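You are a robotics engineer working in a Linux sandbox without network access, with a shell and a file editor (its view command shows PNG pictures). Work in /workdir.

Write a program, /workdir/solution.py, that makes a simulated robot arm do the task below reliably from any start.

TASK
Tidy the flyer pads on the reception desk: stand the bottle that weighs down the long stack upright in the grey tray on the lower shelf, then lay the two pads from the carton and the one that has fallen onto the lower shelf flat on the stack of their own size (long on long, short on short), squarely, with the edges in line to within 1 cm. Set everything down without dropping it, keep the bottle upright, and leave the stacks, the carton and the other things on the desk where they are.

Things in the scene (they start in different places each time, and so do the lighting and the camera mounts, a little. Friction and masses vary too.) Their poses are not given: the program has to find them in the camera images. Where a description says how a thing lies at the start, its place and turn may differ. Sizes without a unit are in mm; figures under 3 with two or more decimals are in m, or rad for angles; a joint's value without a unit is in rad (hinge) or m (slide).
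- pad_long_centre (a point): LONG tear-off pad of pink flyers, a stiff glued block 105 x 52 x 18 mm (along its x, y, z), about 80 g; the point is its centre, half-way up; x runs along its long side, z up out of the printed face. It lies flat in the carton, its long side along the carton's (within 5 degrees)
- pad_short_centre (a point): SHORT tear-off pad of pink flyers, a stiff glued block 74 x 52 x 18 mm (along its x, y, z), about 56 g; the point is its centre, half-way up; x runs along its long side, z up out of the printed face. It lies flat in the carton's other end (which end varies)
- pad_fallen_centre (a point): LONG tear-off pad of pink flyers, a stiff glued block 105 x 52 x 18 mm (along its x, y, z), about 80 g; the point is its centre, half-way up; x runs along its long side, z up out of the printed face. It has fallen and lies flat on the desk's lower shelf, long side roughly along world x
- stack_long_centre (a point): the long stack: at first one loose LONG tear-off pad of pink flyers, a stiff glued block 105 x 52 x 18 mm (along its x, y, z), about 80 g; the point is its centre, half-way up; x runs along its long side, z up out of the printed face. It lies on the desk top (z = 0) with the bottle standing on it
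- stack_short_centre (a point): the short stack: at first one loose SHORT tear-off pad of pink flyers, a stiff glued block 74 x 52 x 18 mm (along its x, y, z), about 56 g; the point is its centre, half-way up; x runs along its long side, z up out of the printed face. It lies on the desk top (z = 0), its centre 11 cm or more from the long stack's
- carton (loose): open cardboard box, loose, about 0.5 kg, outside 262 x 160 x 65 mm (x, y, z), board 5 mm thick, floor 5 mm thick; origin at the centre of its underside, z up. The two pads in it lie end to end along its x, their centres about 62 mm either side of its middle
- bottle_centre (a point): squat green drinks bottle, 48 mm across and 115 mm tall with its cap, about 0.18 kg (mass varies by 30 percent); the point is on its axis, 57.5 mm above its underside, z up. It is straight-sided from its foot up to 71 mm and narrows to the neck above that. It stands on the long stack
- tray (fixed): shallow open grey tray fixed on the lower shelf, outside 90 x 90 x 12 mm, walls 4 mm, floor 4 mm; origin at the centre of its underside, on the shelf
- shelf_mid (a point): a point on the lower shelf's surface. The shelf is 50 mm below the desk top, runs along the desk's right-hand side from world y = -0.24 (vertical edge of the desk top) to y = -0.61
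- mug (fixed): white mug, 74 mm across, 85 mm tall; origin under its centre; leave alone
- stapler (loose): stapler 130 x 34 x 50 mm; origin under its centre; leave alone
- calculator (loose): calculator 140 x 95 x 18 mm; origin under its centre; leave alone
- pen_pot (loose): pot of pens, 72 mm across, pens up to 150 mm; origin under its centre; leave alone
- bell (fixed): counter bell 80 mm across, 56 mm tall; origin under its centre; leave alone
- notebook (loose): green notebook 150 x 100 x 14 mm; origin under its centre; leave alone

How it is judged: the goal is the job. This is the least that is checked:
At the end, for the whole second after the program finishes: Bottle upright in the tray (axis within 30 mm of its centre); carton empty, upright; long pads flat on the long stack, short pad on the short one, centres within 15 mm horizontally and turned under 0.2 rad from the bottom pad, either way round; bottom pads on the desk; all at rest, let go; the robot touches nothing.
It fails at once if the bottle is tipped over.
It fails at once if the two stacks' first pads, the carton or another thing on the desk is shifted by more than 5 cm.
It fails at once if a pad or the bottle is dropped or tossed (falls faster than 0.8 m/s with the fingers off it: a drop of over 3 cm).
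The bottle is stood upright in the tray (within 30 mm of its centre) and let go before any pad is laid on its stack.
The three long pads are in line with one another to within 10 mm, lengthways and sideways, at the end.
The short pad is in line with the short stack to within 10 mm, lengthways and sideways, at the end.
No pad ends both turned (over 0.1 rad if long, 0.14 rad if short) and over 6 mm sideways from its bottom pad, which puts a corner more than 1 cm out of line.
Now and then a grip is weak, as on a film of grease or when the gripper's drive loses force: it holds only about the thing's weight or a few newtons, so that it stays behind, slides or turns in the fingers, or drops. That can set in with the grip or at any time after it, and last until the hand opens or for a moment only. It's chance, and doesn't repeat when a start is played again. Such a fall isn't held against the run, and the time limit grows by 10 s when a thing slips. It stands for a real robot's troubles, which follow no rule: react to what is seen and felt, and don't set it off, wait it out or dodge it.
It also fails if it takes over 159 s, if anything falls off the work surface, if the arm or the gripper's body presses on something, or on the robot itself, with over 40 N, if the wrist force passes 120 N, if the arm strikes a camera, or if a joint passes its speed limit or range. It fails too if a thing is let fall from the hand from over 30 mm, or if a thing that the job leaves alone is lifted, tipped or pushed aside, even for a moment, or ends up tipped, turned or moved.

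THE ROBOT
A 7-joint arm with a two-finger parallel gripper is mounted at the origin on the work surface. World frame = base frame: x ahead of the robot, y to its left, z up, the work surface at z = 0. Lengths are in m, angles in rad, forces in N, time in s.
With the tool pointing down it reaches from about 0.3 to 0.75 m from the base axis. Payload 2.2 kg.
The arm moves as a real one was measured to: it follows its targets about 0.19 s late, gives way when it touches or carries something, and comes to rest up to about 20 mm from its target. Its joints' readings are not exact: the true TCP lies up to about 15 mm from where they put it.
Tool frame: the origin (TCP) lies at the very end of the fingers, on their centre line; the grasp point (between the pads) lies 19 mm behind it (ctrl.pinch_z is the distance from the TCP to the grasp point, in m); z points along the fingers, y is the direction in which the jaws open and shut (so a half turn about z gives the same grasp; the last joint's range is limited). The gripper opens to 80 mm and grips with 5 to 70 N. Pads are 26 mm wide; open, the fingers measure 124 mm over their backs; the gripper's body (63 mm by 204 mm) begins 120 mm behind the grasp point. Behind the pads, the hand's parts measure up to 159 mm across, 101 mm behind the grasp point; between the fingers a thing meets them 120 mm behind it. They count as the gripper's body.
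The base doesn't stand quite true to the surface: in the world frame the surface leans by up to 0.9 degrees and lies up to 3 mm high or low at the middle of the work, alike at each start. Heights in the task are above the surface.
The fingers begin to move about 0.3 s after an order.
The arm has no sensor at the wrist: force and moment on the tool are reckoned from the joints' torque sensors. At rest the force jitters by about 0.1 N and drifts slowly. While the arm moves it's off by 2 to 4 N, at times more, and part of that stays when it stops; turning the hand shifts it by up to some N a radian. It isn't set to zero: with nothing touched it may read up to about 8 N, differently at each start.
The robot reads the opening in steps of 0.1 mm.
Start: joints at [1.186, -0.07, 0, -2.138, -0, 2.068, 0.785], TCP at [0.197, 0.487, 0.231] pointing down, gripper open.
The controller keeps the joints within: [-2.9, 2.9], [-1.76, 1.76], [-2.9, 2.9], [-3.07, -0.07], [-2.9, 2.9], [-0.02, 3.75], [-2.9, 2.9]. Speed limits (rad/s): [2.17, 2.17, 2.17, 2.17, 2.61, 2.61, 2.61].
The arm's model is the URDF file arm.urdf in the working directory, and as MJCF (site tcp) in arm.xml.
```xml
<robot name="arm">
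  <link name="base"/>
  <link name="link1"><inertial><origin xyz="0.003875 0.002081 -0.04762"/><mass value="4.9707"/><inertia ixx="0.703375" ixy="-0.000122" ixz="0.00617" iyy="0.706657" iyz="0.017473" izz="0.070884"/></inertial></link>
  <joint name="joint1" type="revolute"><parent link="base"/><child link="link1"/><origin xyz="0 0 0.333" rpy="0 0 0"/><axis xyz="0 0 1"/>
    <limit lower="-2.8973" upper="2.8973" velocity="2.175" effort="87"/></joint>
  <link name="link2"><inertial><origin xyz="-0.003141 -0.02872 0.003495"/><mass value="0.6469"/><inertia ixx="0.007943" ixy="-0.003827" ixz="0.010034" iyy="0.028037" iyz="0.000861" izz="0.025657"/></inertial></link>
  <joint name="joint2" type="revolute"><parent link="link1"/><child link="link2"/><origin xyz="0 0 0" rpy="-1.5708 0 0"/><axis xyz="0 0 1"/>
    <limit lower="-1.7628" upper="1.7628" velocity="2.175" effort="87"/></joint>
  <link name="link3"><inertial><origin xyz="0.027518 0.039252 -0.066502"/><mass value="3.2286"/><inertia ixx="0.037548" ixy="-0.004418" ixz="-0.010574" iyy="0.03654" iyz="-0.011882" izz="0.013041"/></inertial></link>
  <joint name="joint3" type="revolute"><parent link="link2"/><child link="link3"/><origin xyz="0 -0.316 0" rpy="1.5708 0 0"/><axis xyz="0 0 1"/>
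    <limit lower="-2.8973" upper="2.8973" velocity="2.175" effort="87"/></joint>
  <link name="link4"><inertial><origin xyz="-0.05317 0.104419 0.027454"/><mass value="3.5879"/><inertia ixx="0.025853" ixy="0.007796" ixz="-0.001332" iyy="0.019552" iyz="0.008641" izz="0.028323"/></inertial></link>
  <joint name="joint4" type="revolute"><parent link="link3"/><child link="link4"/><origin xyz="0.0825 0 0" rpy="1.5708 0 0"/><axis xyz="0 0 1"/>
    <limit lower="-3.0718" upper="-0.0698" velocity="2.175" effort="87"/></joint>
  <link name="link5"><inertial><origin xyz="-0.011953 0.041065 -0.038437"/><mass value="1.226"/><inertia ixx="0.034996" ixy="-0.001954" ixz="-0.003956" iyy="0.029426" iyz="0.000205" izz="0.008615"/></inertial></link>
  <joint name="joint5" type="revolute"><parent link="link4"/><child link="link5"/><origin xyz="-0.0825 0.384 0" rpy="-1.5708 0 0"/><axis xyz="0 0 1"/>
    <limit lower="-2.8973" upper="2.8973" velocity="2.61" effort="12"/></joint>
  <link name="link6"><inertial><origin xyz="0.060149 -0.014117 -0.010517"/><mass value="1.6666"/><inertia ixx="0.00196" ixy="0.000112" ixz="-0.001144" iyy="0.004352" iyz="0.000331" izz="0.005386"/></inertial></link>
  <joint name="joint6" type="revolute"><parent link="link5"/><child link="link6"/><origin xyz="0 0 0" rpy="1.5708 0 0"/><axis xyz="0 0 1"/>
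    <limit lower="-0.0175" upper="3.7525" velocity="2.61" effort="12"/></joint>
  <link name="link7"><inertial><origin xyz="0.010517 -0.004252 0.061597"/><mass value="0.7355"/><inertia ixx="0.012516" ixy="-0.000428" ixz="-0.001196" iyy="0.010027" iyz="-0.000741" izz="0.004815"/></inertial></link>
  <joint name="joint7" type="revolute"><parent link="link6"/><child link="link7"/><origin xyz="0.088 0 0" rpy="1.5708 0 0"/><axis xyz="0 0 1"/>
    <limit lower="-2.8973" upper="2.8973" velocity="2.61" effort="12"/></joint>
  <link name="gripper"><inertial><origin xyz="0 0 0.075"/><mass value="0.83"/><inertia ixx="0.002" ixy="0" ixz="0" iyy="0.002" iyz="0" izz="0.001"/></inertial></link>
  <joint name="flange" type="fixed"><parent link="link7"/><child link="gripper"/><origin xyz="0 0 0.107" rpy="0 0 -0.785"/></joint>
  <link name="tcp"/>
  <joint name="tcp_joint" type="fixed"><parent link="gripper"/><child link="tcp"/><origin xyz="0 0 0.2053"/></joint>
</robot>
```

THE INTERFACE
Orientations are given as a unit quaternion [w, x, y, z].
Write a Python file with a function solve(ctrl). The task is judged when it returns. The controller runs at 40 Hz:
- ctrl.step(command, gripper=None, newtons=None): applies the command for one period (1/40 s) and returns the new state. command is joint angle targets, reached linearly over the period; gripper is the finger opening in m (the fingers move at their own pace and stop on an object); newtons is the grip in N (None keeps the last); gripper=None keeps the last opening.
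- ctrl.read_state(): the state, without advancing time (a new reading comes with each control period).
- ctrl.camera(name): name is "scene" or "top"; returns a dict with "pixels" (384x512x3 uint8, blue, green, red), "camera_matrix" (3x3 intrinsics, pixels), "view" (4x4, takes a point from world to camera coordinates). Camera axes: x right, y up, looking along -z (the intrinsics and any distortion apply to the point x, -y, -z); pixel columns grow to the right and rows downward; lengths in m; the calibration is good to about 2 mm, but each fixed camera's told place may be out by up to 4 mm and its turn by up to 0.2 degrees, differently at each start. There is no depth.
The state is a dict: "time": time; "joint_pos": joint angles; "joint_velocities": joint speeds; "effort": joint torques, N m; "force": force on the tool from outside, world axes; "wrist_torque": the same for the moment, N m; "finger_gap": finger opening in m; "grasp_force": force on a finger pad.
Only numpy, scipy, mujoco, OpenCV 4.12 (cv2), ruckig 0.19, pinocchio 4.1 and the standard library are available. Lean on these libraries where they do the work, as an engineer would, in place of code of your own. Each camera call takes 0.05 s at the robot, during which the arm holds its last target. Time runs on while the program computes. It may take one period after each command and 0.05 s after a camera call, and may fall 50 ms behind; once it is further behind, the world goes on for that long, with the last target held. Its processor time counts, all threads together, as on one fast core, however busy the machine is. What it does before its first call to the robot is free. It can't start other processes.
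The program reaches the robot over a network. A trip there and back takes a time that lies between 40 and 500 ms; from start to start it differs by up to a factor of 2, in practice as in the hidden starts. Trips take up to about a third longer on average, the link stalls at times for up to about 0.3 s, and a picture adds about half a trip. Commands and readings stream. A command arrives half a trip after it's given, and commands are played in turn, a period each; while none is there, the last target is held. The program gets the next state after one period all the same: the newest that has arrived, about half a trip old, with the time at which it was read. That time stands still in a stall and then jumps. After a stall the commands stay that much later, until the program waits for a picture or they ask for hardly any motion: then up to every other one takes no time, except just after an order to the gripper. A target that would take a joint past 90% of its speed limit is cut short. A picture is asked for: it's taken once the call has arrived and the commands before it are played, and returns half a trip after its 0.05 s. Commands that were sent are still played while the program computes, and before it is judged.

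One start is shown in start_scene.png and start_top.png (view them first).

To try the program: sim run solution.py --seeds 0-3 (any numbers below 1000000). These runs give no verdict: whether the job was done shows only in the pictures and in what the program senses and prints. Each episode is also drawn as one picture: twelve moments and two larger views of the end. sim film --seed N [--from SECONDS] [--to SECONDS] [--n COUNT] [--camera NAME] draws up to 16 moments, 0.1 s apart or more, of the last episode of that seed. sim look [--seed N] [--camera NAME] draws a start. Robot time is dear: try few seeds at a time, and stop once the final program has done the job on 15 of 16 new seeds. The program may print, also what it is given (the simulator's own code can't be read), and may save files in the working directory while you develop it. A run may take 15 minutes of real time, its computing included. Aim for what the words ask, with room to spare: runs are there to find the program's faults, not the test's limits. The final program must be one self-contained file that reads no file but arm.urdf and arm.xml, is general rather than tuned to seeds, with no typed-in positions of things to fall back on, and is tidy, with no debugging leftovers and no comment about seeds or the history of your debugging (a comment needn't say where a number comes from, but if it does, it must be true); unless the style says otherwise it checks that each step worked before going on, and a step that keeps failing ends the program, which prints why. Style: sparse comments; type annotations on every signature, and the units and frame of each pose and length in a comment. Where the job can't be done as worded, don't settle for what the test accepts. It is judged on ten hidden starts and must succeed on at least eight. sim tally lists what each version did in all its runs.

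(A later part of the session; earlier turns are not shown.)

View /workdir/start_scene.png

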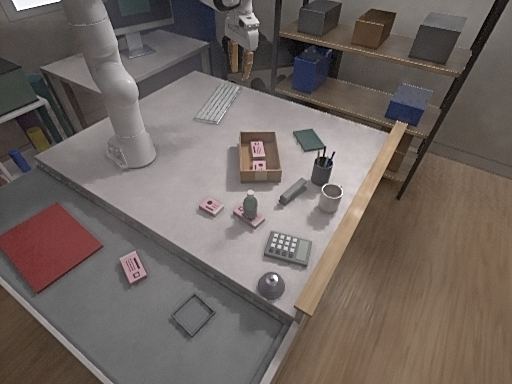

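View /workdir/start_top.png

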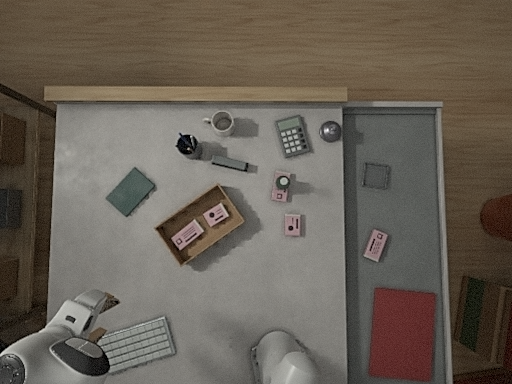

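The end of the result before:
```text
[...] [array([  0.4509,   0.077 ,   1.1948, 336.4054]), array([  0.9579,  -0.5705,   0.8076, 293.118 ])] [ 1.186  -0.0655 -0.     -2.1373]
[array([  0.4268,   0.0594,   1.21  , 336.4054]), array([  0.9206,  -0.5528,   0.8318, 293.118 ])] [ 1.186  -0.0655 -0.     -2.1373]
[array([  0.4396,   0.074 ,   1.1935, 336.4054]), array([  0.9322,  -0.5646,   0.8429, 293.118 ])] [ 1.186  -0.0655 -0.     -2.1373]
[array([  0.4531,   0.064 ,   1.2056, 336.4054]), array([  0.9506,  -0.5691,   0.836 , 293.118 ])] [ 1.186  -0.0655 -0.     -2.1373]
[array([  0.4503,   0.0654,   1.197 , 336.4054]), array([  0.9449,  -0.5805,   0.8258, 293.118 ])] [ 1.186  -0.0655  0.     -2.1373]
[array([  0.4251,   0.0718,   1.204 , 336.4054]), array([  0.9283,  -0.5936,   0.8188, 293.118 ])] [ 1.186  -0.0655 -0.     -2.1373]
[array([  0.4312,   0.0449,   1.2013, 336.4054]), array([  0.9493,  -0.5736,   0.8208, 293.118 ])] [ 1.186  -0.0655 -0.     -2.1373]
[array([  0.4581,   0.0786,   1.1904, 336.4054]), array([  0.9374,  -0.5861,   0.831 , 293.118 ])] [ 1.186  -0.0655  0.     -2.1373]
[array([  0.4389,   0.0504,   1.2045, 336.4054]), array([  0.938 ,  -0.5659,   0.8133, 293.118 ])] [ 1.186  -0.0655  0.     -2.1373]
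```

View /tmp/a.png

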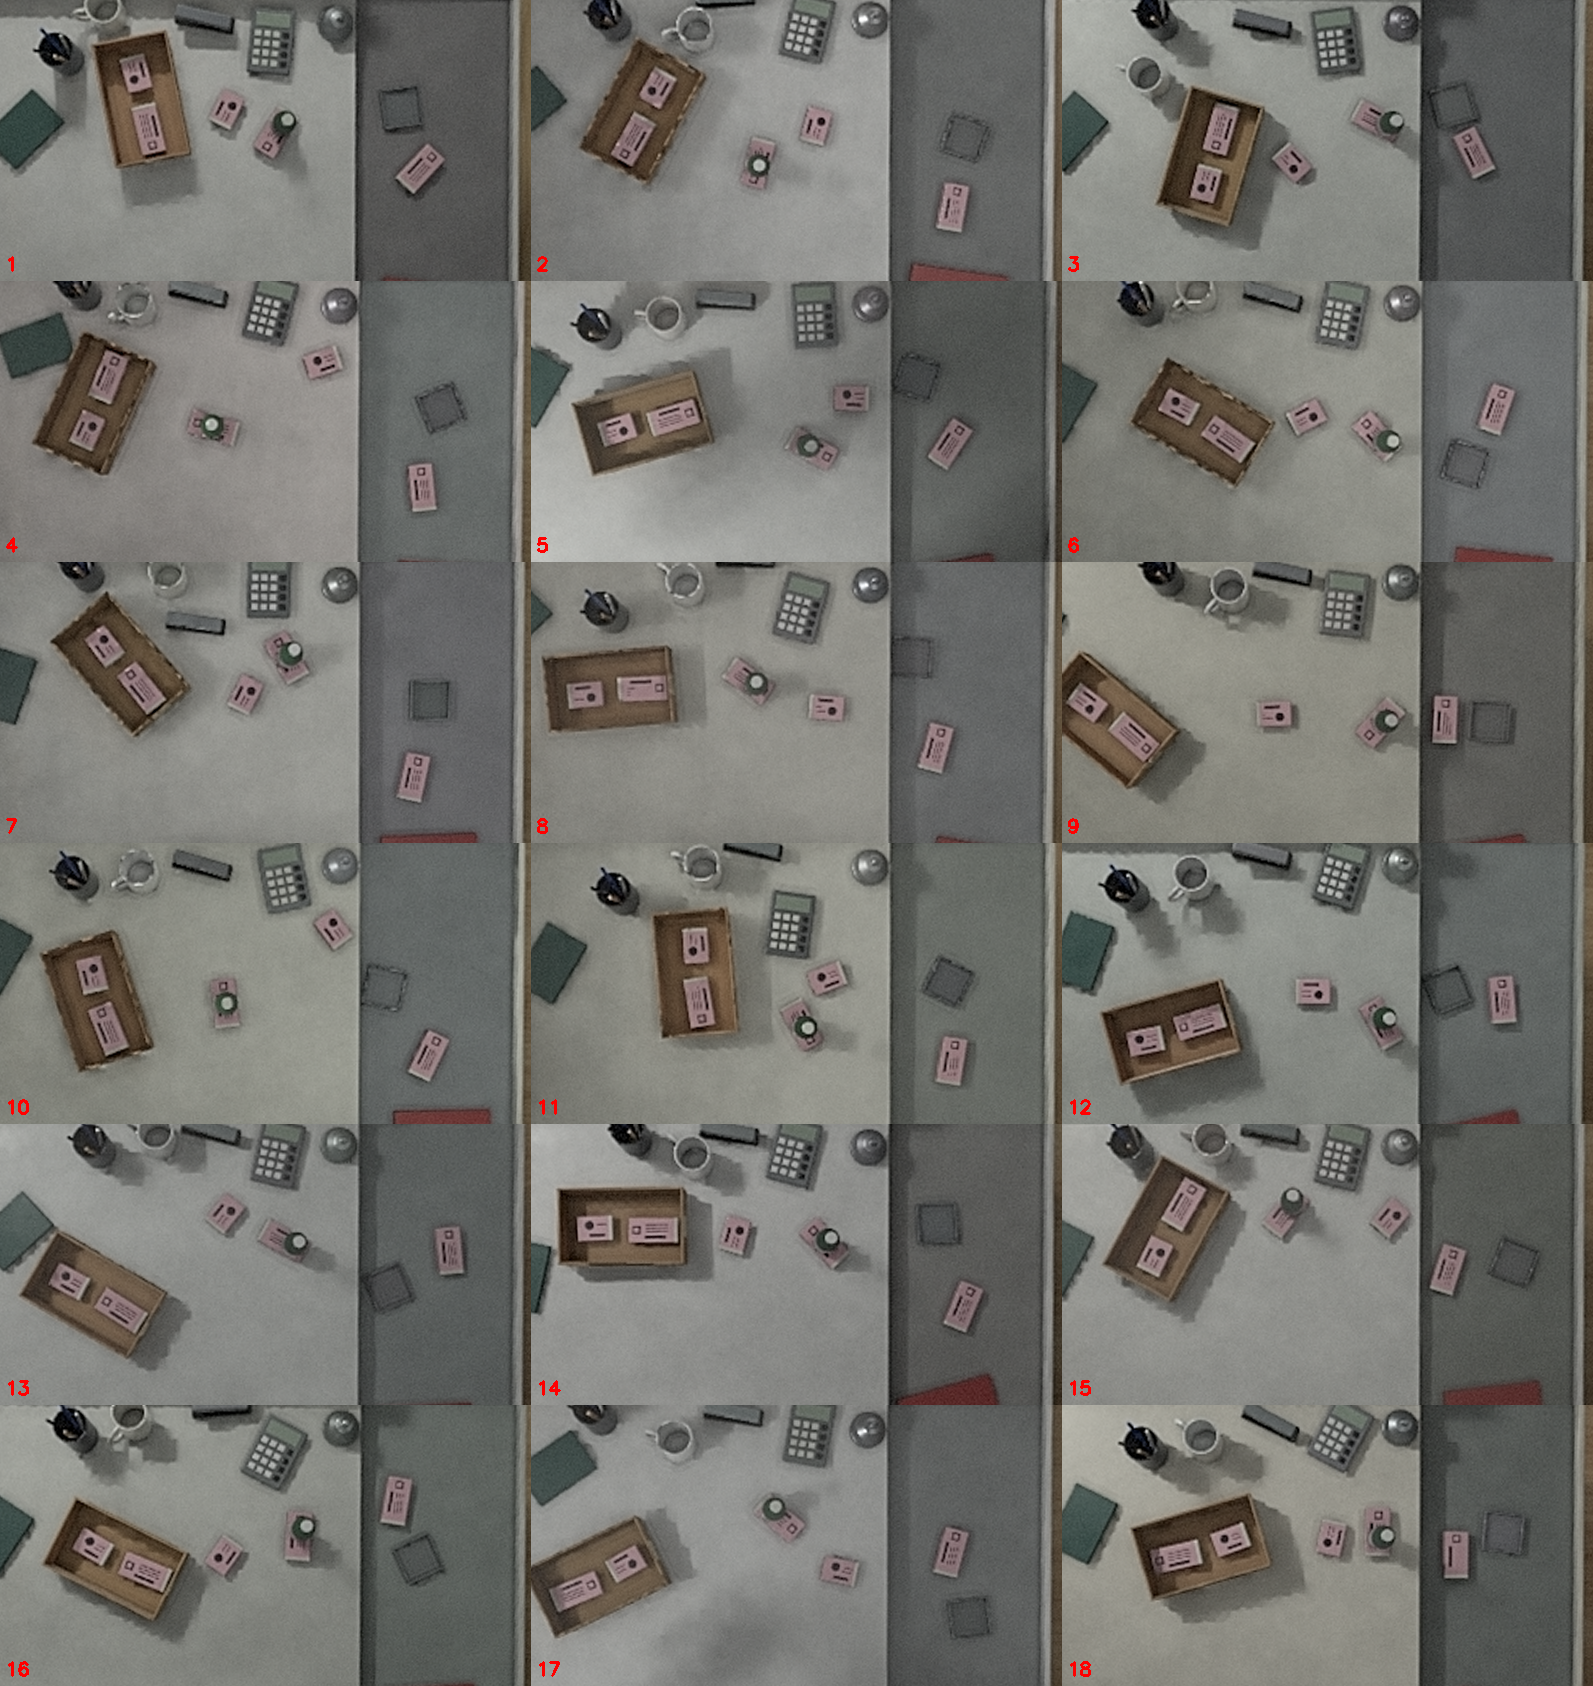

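```bash
cd /workdir; cat > /tmp/a.py <<'E'
import sys;sys.path.insert(0,'dev')
from common import *
S=starts()
ims=[]
for k in (0,3,5,8,14):
  row=[]
  for cam in (0,1):
    im=ortho(S[k][cam][1],0,.25,.75,-.55,.5,.0025).astype(np.float32)
    im=cv2.GaussianBlur(im,(0,0),1)
    b,g,r=cv2.split(im)
    m=(r+b-2*g)/(r+g+b+30)
    row+=[im.astype(np.uint8),cv2.cvtColor(np.clip(128+m*1200,0,255).astype(np.uint8),cv2.COLOR_GRAY2BGR)]
  ims.append(np.hstack(row))
cv2.imwrite('/tmp/a.png',np.vstack(ims))
ims=[]
for k in (0,1,3,5,8,14):
  c=S[k][1][1];ims.append(cv2.resize(c['pixels'][180:340,90:290],None,fx=3,fy=3,interpolation=cv2.INTER_NEAREST))
cv2.imwrite('/tmp/b.png',grid(ims,3))
E
python /tmp/a.py
```

View /tmp/a.png

View /tmp/b.png

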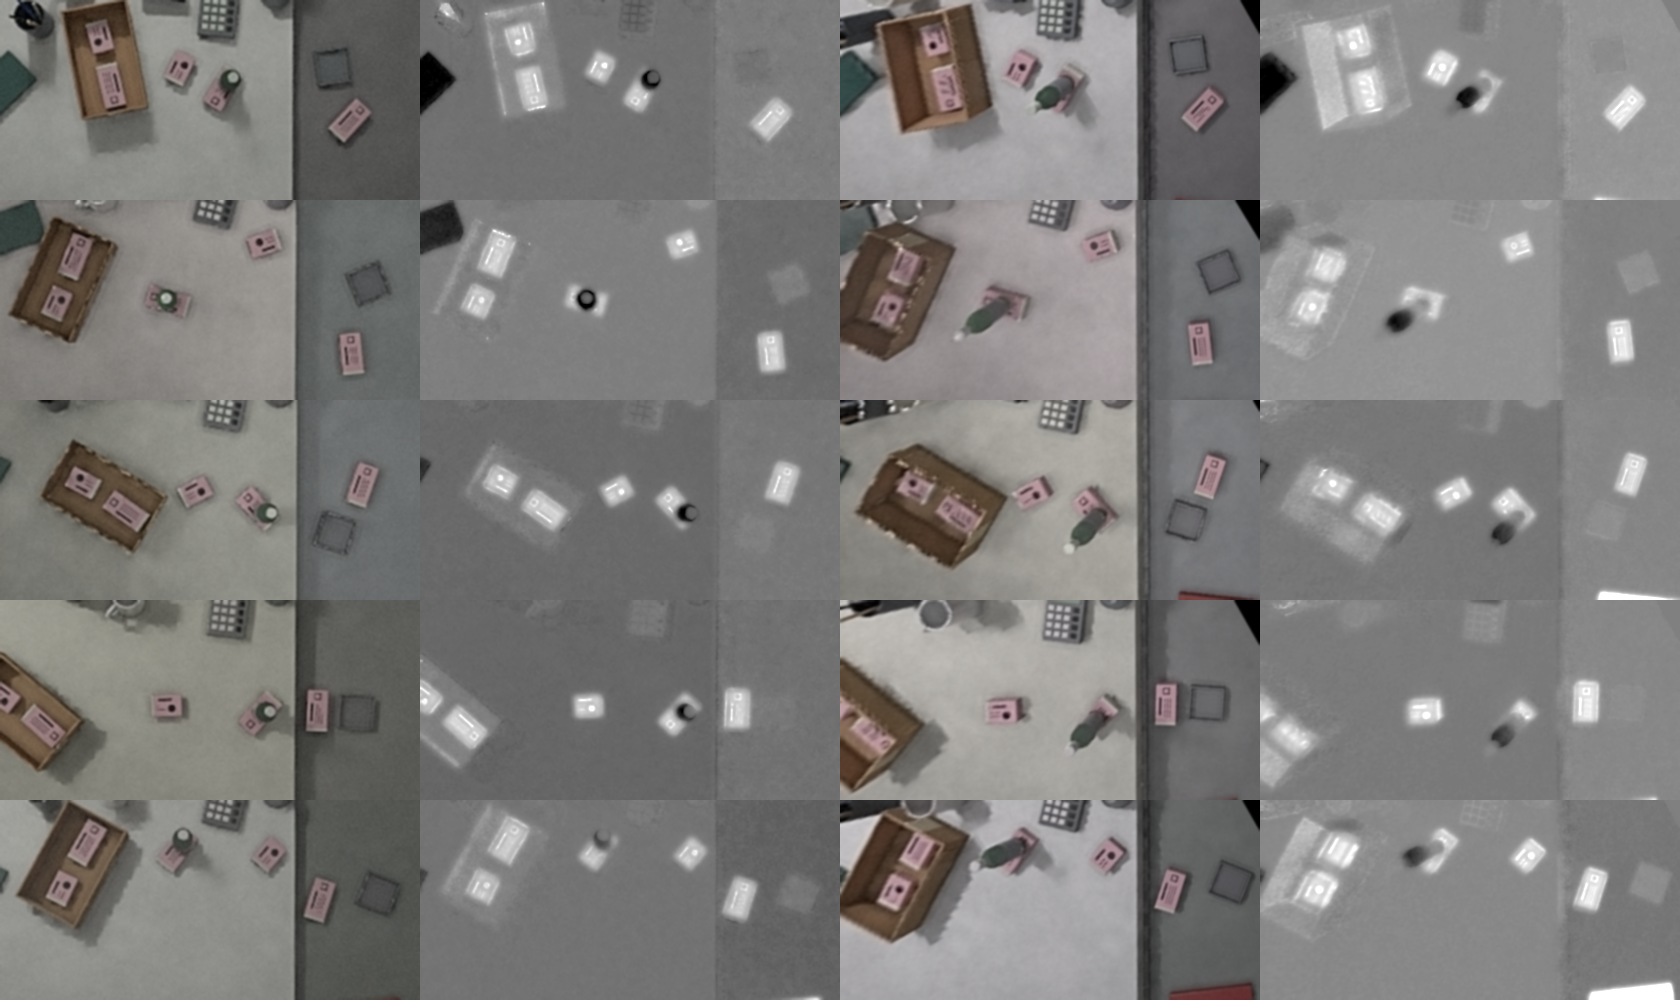

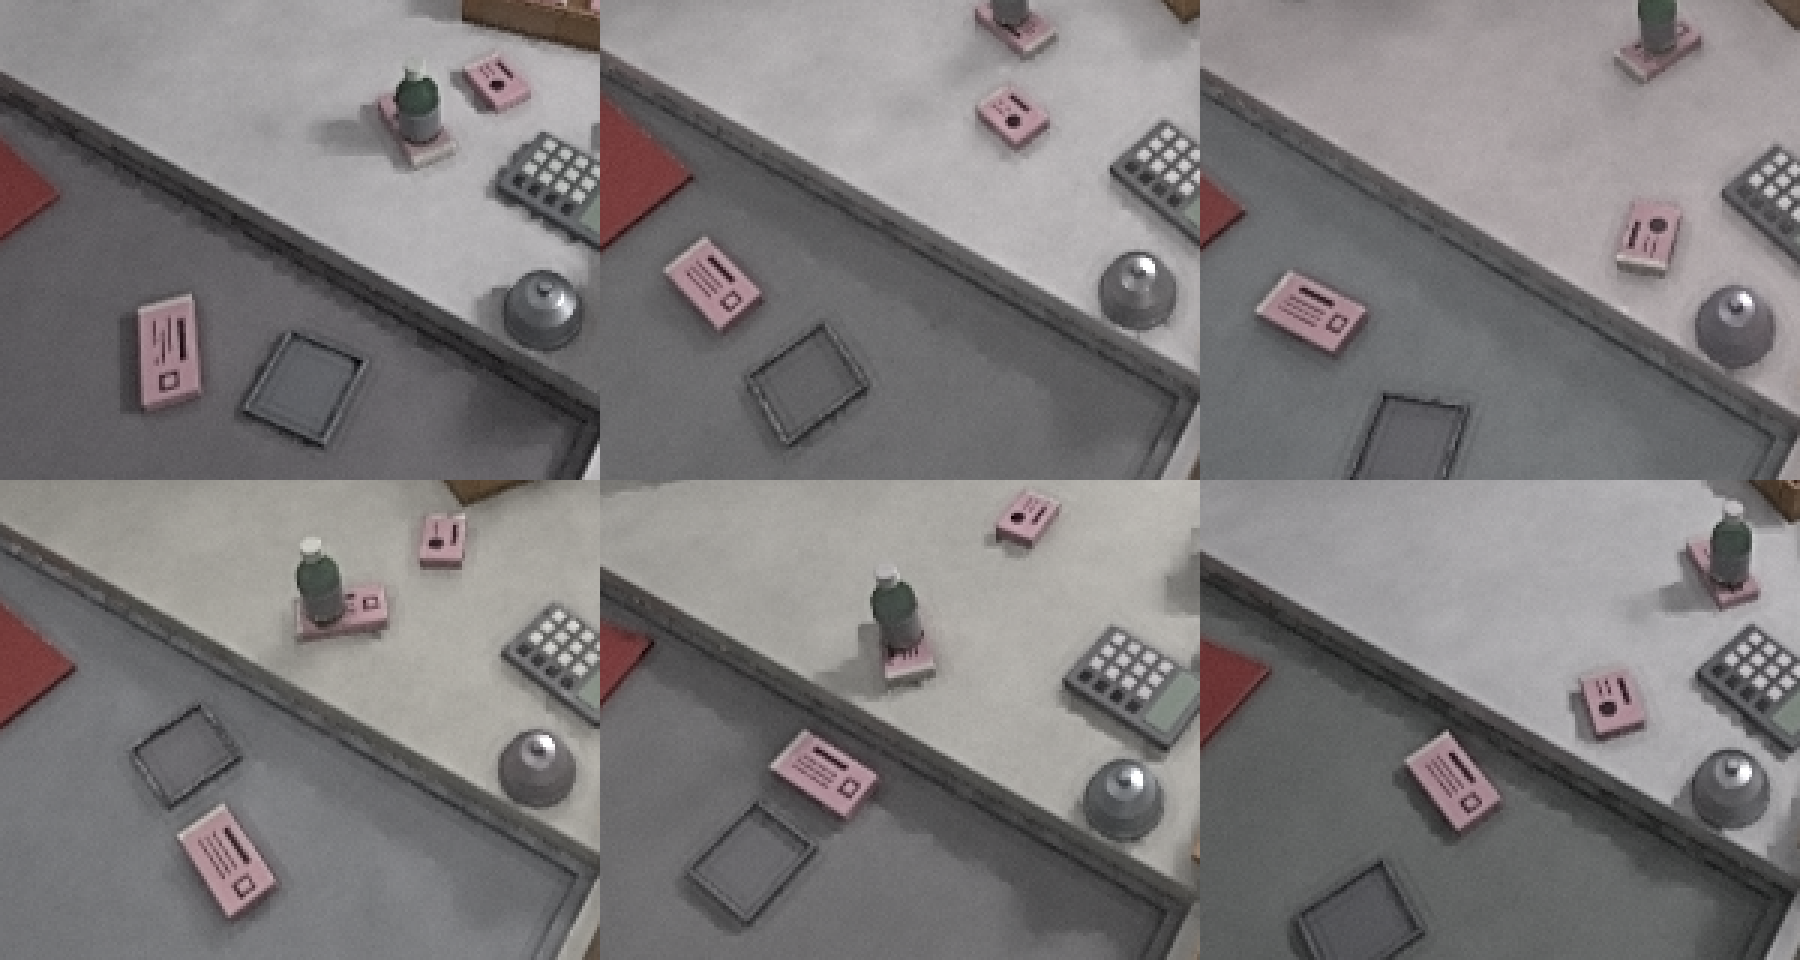

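```bash
cd /workdir; cat > dev/vis0.py <<'E'
from common import *
from scipy.special import expit
def proj(Pm,X):
    u=X@Pm[:,:3].T+Pm[:,3];return u[:,:2]/u[:,2:]
def lift(Pm,u,z):
    H=np.c_[Pm[:,0],Pm[:,1],Pm[:,2]*z+Pm[:,3]];x=np.c_[u,np.ones(len(u))]@np.linalg.inv(H).T;return x[:,:2]/x[:,2:]
def depth(poly,px):
    poly=poly[cv2.convexHull(poly.astype(np.float32),returnPoints=False)[:,0]]
    e=np.roll(poly,-1,0)-poly;n=e[:,::-1]*[-1,1];n/=np.linalg.norm(n,axis=1)[:,None]+1e-12
    return (n@px.T-(n*poly).sum(1)[:,None]).min(0)
def rect(x0,x1,y0,y1,z): return np.array([[x0,y0,z],[x1,y0,z],[x1,y1,z],[x0,y1,z]])
def pose(x,X):
    c,s=np.cos(x[3]),np.sin(x[3]);return X@np.array([[c,s,0],[-s,c,0],[0,0,1]])+x[:3]
def box(L,x,eye):
    t=pose(x,rect(-L/2,L/2,-.026,.026,0));b=t-[0,0,.018];out=[(0,np.r_[t,b])]
    for i in range(4):
        j=(i+1)%4;m=(t[i]+t[j])/2
        if i%2 and (m-x[:3])@(eye-m)>0: out.append((1,np.r_[t[[i,j]],b[[i,j]],t[[i-1]],b[[i-1]]][:4]))
    return out+[(2,t)]
def fit(im,Pm,shape,x,step,K,it=8,s=.42):
    x=x.copy()
    for k in range(it):
        if k%4==0:
            L=[proj(Pm,p) for c,p in shape(x)];a=np.vstack(L);lo=np.floor(a.min(0)-4).astype(int);hi=np.ceil(a.max(0)+4).astype(int)
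            px=np.mgrid[lo[0]:hi[0]+1,lo[1]:hi[1]+1].reshape(2,-1).T
            px=px[np.max([depth(p,px) for p in L],0)>-2.5];I=im[px[:,1],px[:,0]]
            g=(px-lo)/(hi-lo)*3;hat=np.maximum(0,1-np.abs(g[:,:,None]-np.arange(4)));bg=(hat[:,0,:,None]*hat[:,1,None,:]).reshape(len(px),-1).T
            w=np.ones(len(px))
        def ren(x):
            A=np.zeros((K,len(px)));rest=np.ones(len(px))
            for c,p in shape(x)[::-1]:
                a=expit(depth(proj(Pm,p),px)/s)*rest;A[c]+=a;rest-=a
            return np.r_[A,bg*rest].T
        A=ren(x);Aw=A*w[:,None];G=np.linalg.solve(A.T@Aw+1e-3*np.eye(A.shape[1]),Aw.T);C=G@I;r=I-A@C
        J=[]
        for d in step:
            j=(ren(x+d*.2)-A)@C*5;J.append(j-A@(G@j))
        J=np.array(J);e=(r**2).mean(1);w=1/(1+e/(4*np.median(e)+10))
        H=np.einsum('anc,n,bnc->ab',J,w,J);dx=np.linalg.solve(H+np.eye(len(step))*50,np.einsum('anc,n,nc->a',J,w,r))
        x+=np.clip(dx,-2,2)@step
    return x,np.sqrt(e.mean()),(px,I,A@C)
def blobs(c):
    im=cv2.GaussianBlur(c['pixels'].astype(np.float32),(0,0),1);b,g,r=cv2.split(im)
    m=(r+b-2*g)/(r+g+b+30);mask=((m>.055)&(b>.65*r)).astype(np.uint8)
    n,lab,st,_=cv2.connectedComponentsWithStats(mask);out=[]
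    for i in range(1,n):
        if st[i,4]<60:continue
        u=np.argwhere(lab==i)[:,::-1];X=lift(P(c),u,.018)
        if X[:,1].mean()<-.25:z=-.032
        elif X[:,1].mean()>.12:z=.023
        else:z=.018
        X=lift(P(c),u,z);(cx,cy),(a,b_),an=cv2.minAreaRect(X.astype(np.float32));an=np.radians(an)
        if a<b_:a,b_,an=b_,a,an+np.pi/2
        out.append((np.array([cx,cy,z,an]),a,b_))
    return out
if __name__=='__main__':
    acc={.105:[],.074:[]};recs=[]
    for k,s in enumerate(starts()):
        for x,a,b in blobs(s[0][1]):
            if not(.04<b<.065 and .06<a<.12 and .25<x[0]<.75):continue
            L=.105 if a>.09 else .074
            if not(x[1]<-.25 or L<.1 and x[1]<.1):continue
            for cam in(0,1):
                c=s[cam][1];eye=np.linalg.inv(c['view'])[:3,3];im=cv2.GaussianBlur(c['pixels'].astype(np.float32),(0,0),.5)
                x0=x
                if cam:
                    B=blobs(c);x0=min(B,key=lambda b:np.linalg.norm(b[0][:2]-x[:2]))[0].copy();x0[3]=x[3];x0[:2]+=(x0[:2]-eye[:2])*.01
                y,e,_=fit(im,P(c),lambda x:box(L,x,eye),x0,np.array([[.001,0,0,0],[0,.001,0,0],[0,0,0,.02]]),3,12)
                def rectify(y):
                    A=np.c_[pose(np.r_[0,0,0,y[3]],np.eye(3))[:2].T*[.0004,-.0004],pose(y,np.array([[-.06,.035,0]]))[0]];A=np.r_[A,[[0,0,1]]]
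                    return cv2.warpPerspective(c['pixels'],P(c)@A,(301,176),flags=cv2.INTER_CUBIC|cv2.WARP_INVERSE_MAP)
                o=rectify(y);g=o.mean(2);h=int(L/2/.0004)-15
                if g[45:75,150-h:150+h].mean()>g[101:131,150-h:150+h].mean() if L>.1 else False: y[3]+=np.pi;o=rectify(y)
                if L<.1 and g[45:130,150-h:150-h+15].mean()+g[45:130,150-h-12:150-h].mean()<g[45:130,150+h-15:150+h].mean()+g[45:130,150+h:150+h+12].mean(): y[3]+=np.pi;o=rectify(y)
                acc[L].append(o);recs.append((k,cam,L,y))
    pickle.dump(recs,open('/tmp/recs.pkl','wb'))
    print([len(v) for v in acc.values()])
    cv2.imwrite('/tmp/a.png',np.vstack([cv2.resize(np.median(v,0).astype(np.uint8),None,fx=4,fy=4,interpolation=cv2.INTER_CUBIC) for v in acc.values()]))
    cv2.imwrite('/tmp/b.png',cv2.resize(grid(acc[.105]+acc[.074],8),None,fx=.6,fy=.6,interpolation=cv2.INTER_AREA))
E
python dev/vis0.py
```

View /tmp/a.png

View /tmp/b.png

```text
[0, 22]
numpy/_core/fromnumeric.py:3860: RuntimeWarning: Mean of empty slice.
  return _methods._mean(a, axis=axis, dtype=dtype,
numpy/_core/_methods.py:144: RuntimeWarning: invalid value encountered in scalar divide
  ret = ret.dtype.type(ret / rcount)
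/workdir/dev/vis0.py:78: RuntimeWarning: invalid value encountered in cast
  cv2.imwrite('/tmp/a.png',np.vstack([cv2.resize(np.median(v,0).astype(np.uint8),None,fx=4,fy=4,interpolation=cv2.INTER_CUBIC) for v in acc.values()]))
Traceback (most recent call last):
  File "/workdir/dev/vis0.py", line 78, in <module>
    cv2.imwrite('/tmp/a.png',np.vstack([cv2.resize(np.median(v,0).astype(np.uint8),None,fx=4,fy=4,interpolation=cv2.INTER_CUBIC) for v in acc.values()]))
                                        ~~~~~~~~~~^^^^^^^^^^^^^^^^^^^^^^^^^^^^^^^^^^^^^^^^^^^^^^^^^^^^^^^^^^^^^^^^^^^^^^^^^^^^^^
cv2.error: OpenCV(4.12.0) :-1: error: (-5:Bad argument) in function 'resize'
> Overload resolution failed:
>  - src is not a numpy array, neither a scalar
>  - Expected Ptr<cv::UMat> for argument 'src'
```

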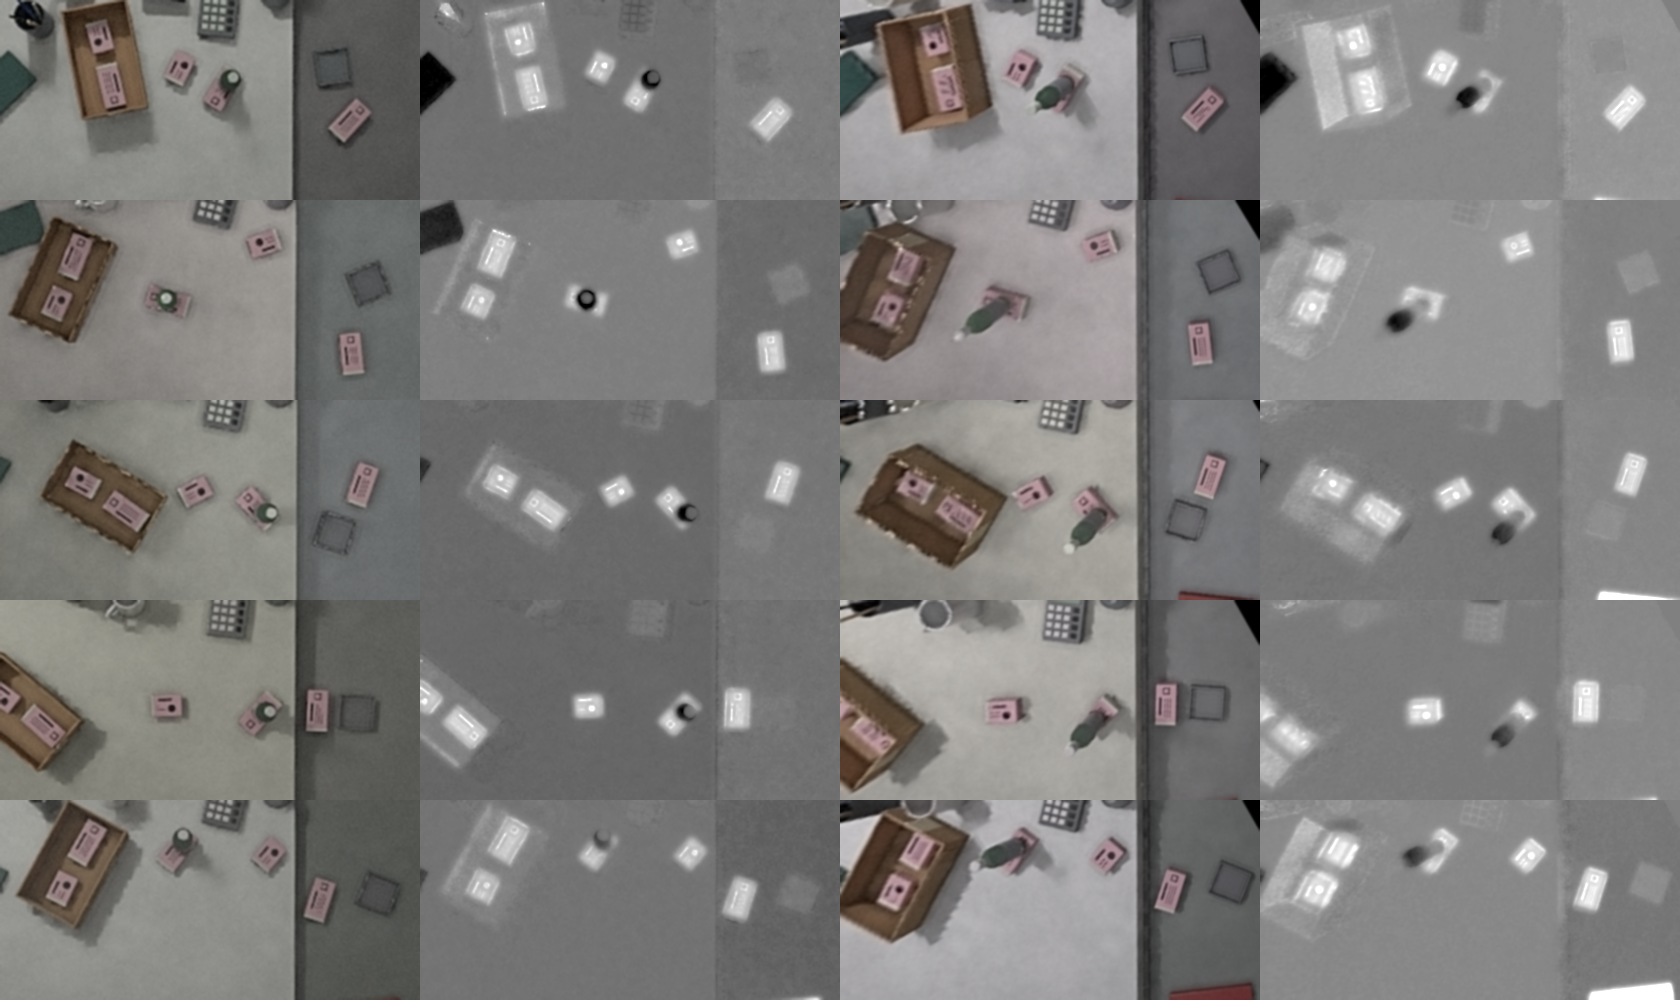

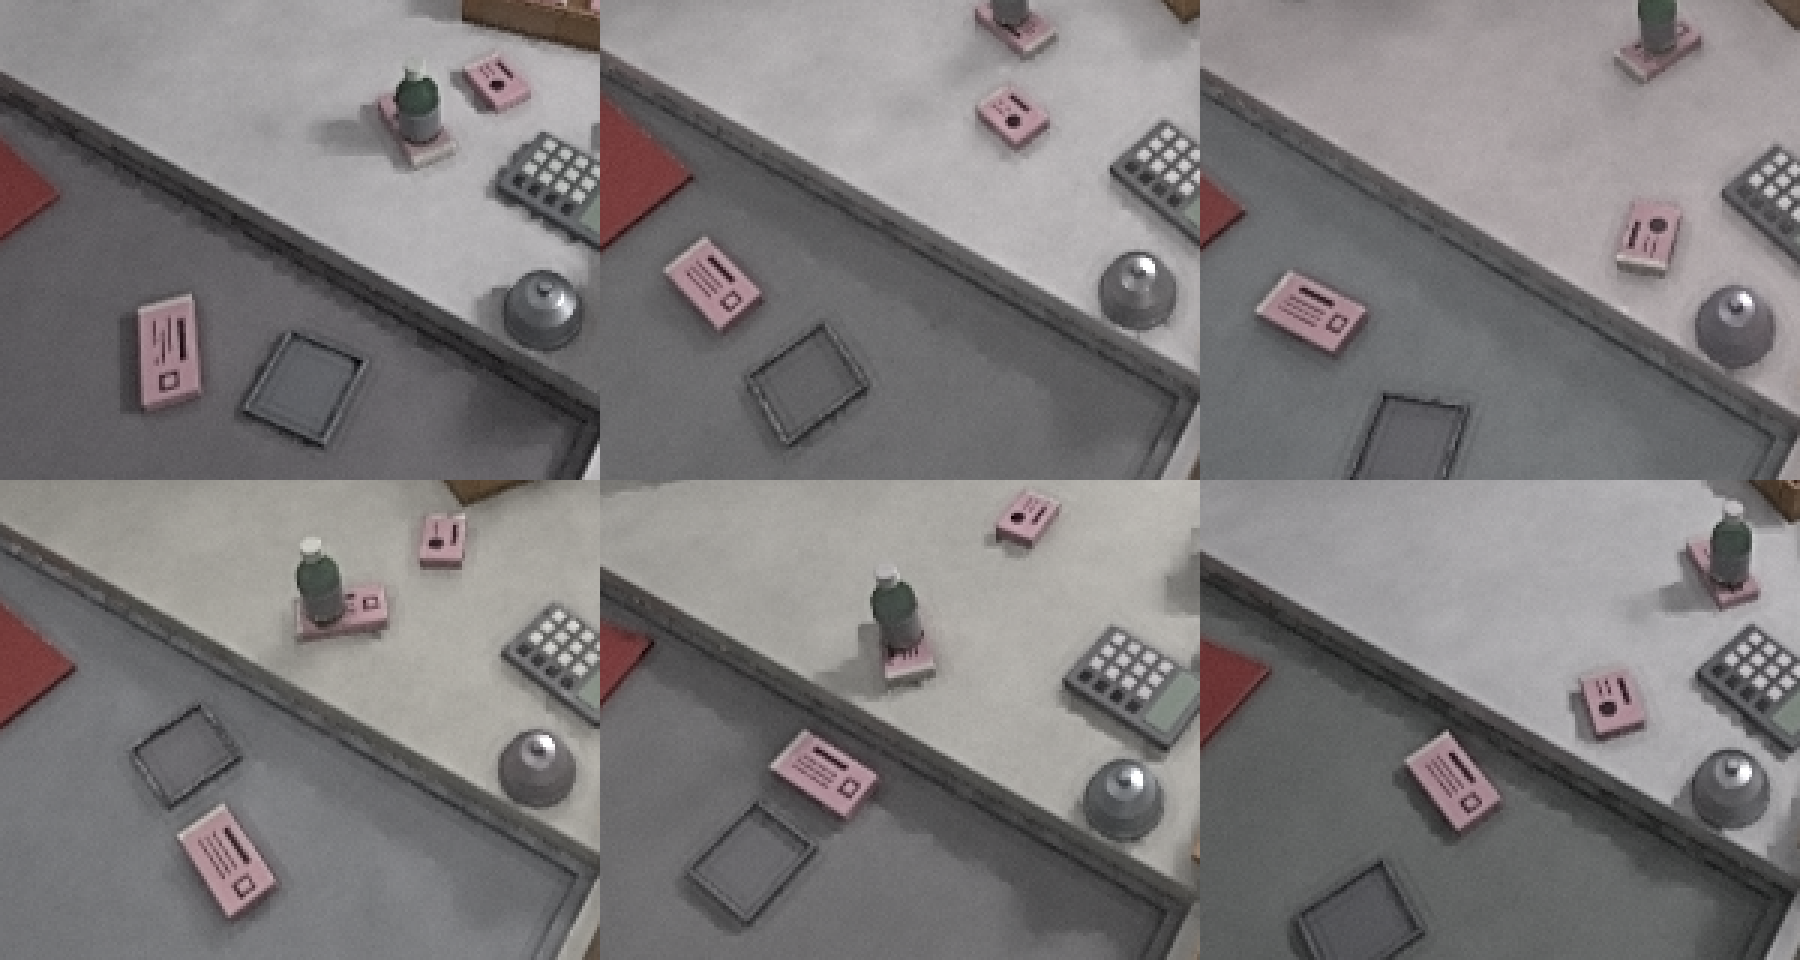

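```bash
cd /workdir; sed -i 's/\.04<b<\.065 and \.06<a<\.12/.04<b<.08 and .06<a<.13/; s/L=.105 if a>.09 else .074/L=.105 if x[1]<-.25 or a>.092 else .074/; s/m>.055/m>.065/' dev/vis0.py; python dev/vis0.py && python -c "
import cv2,numpy as np
a=cv2.imread('/tmp/a.png');b=cv2.imread('/tmp/b.png');a=cv2.resize(a,None,fx=.5,fy=.5)
H=max(len(a),len(b));p=lambda x:np.pad(x,((0,H-len(x)),(0,0),(0,0)))
cv2.imwrite('/tmp/c.png',np.hstack([p(a),p(b)]))"
```

View /tmp/c.png

```text
[0, 0]
numpy/_core/fromnumeric.py:3860: RuntimeWarning: Mean of empty slice.
  return _methods._mean(a, axis=axis, dtype=dtype,
numpy/_core/_methods.py:144: RuntimeWarning: invalid value encountered in scalar divide
  ret = ret.dtype.type(ret / rcount)
/workdir/dev/vis0.py:78: RuntimeWarning: invalid value encountered in cast
  cv2.imwrite('/tmp/a.png',np.vstack([cv2.resize(np.median(v,0).astype(np.uint8),None,fx=4,fy=4,interpolation=cv2.INTER_CUBIC) for v in acc.values()]))
Traceback (most recent call last):
  File "/workdir/dev/vis0.py", line 78, in <module>
    cv2.imwrite('/tmp/a.png',np.vstack([cv2.resize(np.median(v,0).astype(np.uint8),None,fx=4,fy=4,interpolation=cv2.INTER_CUBIC) for v in acc.values()]))
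                                        ~~~~~~~~~~^^^^^^^^^^^^^^^^^^^^^^^^^^^^^^^^^^^^^^^^^^^^^^^^^^^^^^^^^^^^^^^^^^^^^^^^^^^^^^
cv2.error: OpenCV(4.12.0) :-1: error: (-5:Bad argument) in function 'resize'
> Overload resolution failed:
>  - src is not a numpy array, neither a scalar
>  - Expected Ptr<cv::UMat> for argument 'src'
```

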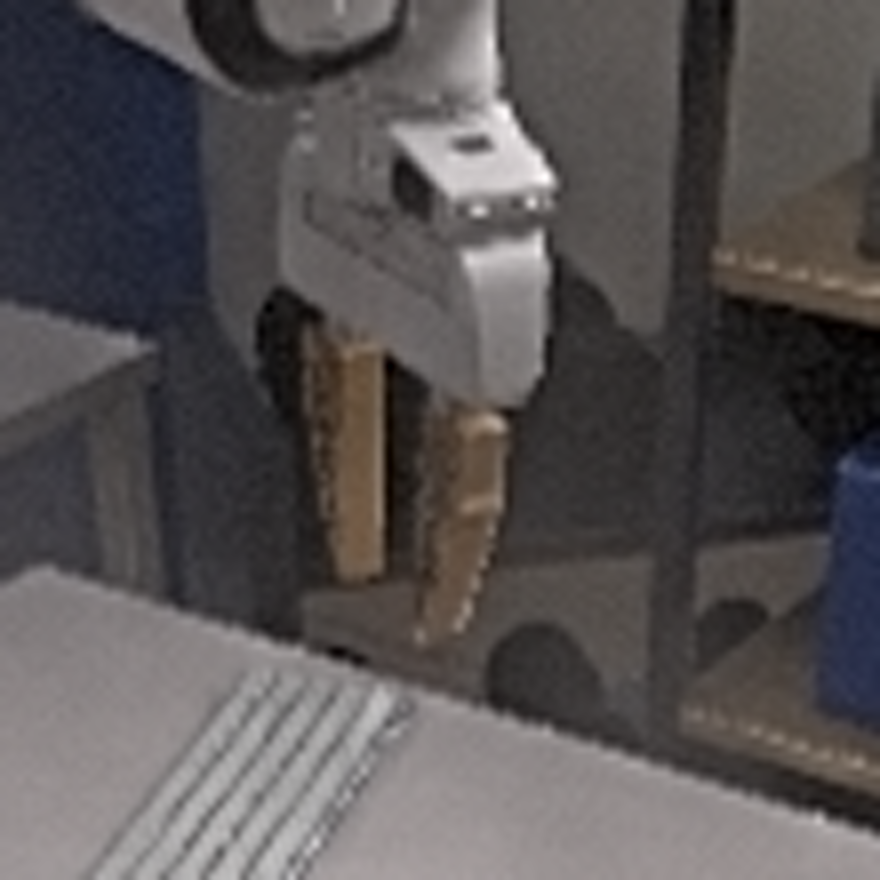

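```bash
cd /workdir/dev; python -c "
from vis0 import *
for s in starts()[:18:3]:
  for cam in (0,1):
    c=s[cam][1]
    im=cv2.GaussianBlur(c['pixels'].astype(np.float32),(0,0),1);b,g,r=cv2.split(im)
    m=(r+b-2*g)/(r+g+b+30);m[b<.65*r]=0
    print(np.sort(m.ravel())[[-10,-200,-600,-1000,-1500,-3000,-10000]])
  print(blobs(s[0][1]))
"
```

```text
[0.1151 0.0838 0.0666 0.0597 0.0514 0.0115 0.    ]
[0.1433 0.1249 0.1184 0.1156 0.1116 0.0877 0.0361]
[(array([0.5287, 0.2213, 0.023 , 0.3174]), 0.07954870164394379, 0.02315145544707775), (array([ 0.4576, -0.3904, -0.032 ,  2.3115]), 0.07105273753404617, 0.030045175924897194), (array([ 0.0556, -0.3893, -0.032 ,  2.9768]), 0.2782469391822815, 0.2234979271888733)]
[0.1152 0.0797 0.0668 0.0589 0.0497 0.0128 0.0005]
[0.1394 0.1092 0.0894 0.0856 0.0806 0.0622 0.0306]
[(array([0.6124, 0.3068, 0.023 , 2.7176]), 0.07850155979394913, 0.032488614320755005), (array([ 0.3705, -0.388 , -0.032 ,  0.0853]), 0.07584097236394882, 0.033396631479263306), (array([ 0.0643, -0.4338, -0.032 ,  3.0559]), 0.2605474293231964, 0.22147370874881744)]
[0.1288 0.0997 0.0742 0.0668 0.0575 0.0217 0.0034]
[0.1442 0.1186 0.096  0.0897 0.0844 0.0666 0.0261]
[(array([0.8201, 0.3737, 0.023 , 0.812 ]), 0.053338803350925446, 0.02554013766348362), (array([0.635 , 0.3195, 0.023 , 0.6269]), 0.048097625374794006, 0.032025523483753204), (array([0.545 , 0.2395, 0.023 , 0.6045]), 0.08039647340774536, 0.036383602768182755), (array([0.5313, 0.011 , 0.018 , 2.7003]), 0.04844285547733307, 0.03411031886935234), (array([ 0.3506, -0.3725, -0.032 ,  2.936 ]), 0.0808287188410759, 0.036451127380132675), (array([ 0.0763, -0.4089, -0.032 ,  0.0349]), 0.28537073731422424, 0.22355905175209045)]
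[0.1191 0.0939 0.0662 0.0597 0.0507 0.0112 0.    ]
[0.1379 0.11   0.081  0.0729 0.0671 0.0586 0.0163]
[(array([ 0.0766, -0.4371, -0.032 ,  0.0133]), 0.306260347366333, 0.22153694927692413)]
[0.119  0.0871 0.0648 0.0579 0.0482 0.0135 0.    ]
[0.1385 0.1143 0.101  0.0968 0.0916 0.073  0.0283]
[(array([0.4125, 0.2706, 0.023 , 0.9289]), 0.05052158609032631, 0.01856471411883831), (array([ 0.0424, -0.4001, -0.032 ,  0.0501]), 0.30917587876319885, 0.22214703261852264)]
[0.1044 0.0766 0.0659 0.0586 0.0458 0.0031 0.    ]
[0.1407 0.1137 0.1054 0.0998 0.0917 0.0748 0.0272]
[(array([0.4541, 0.2328, 0.023 , 1.1748]), 0.07859170436859131, 0.03394564241170883)]
```

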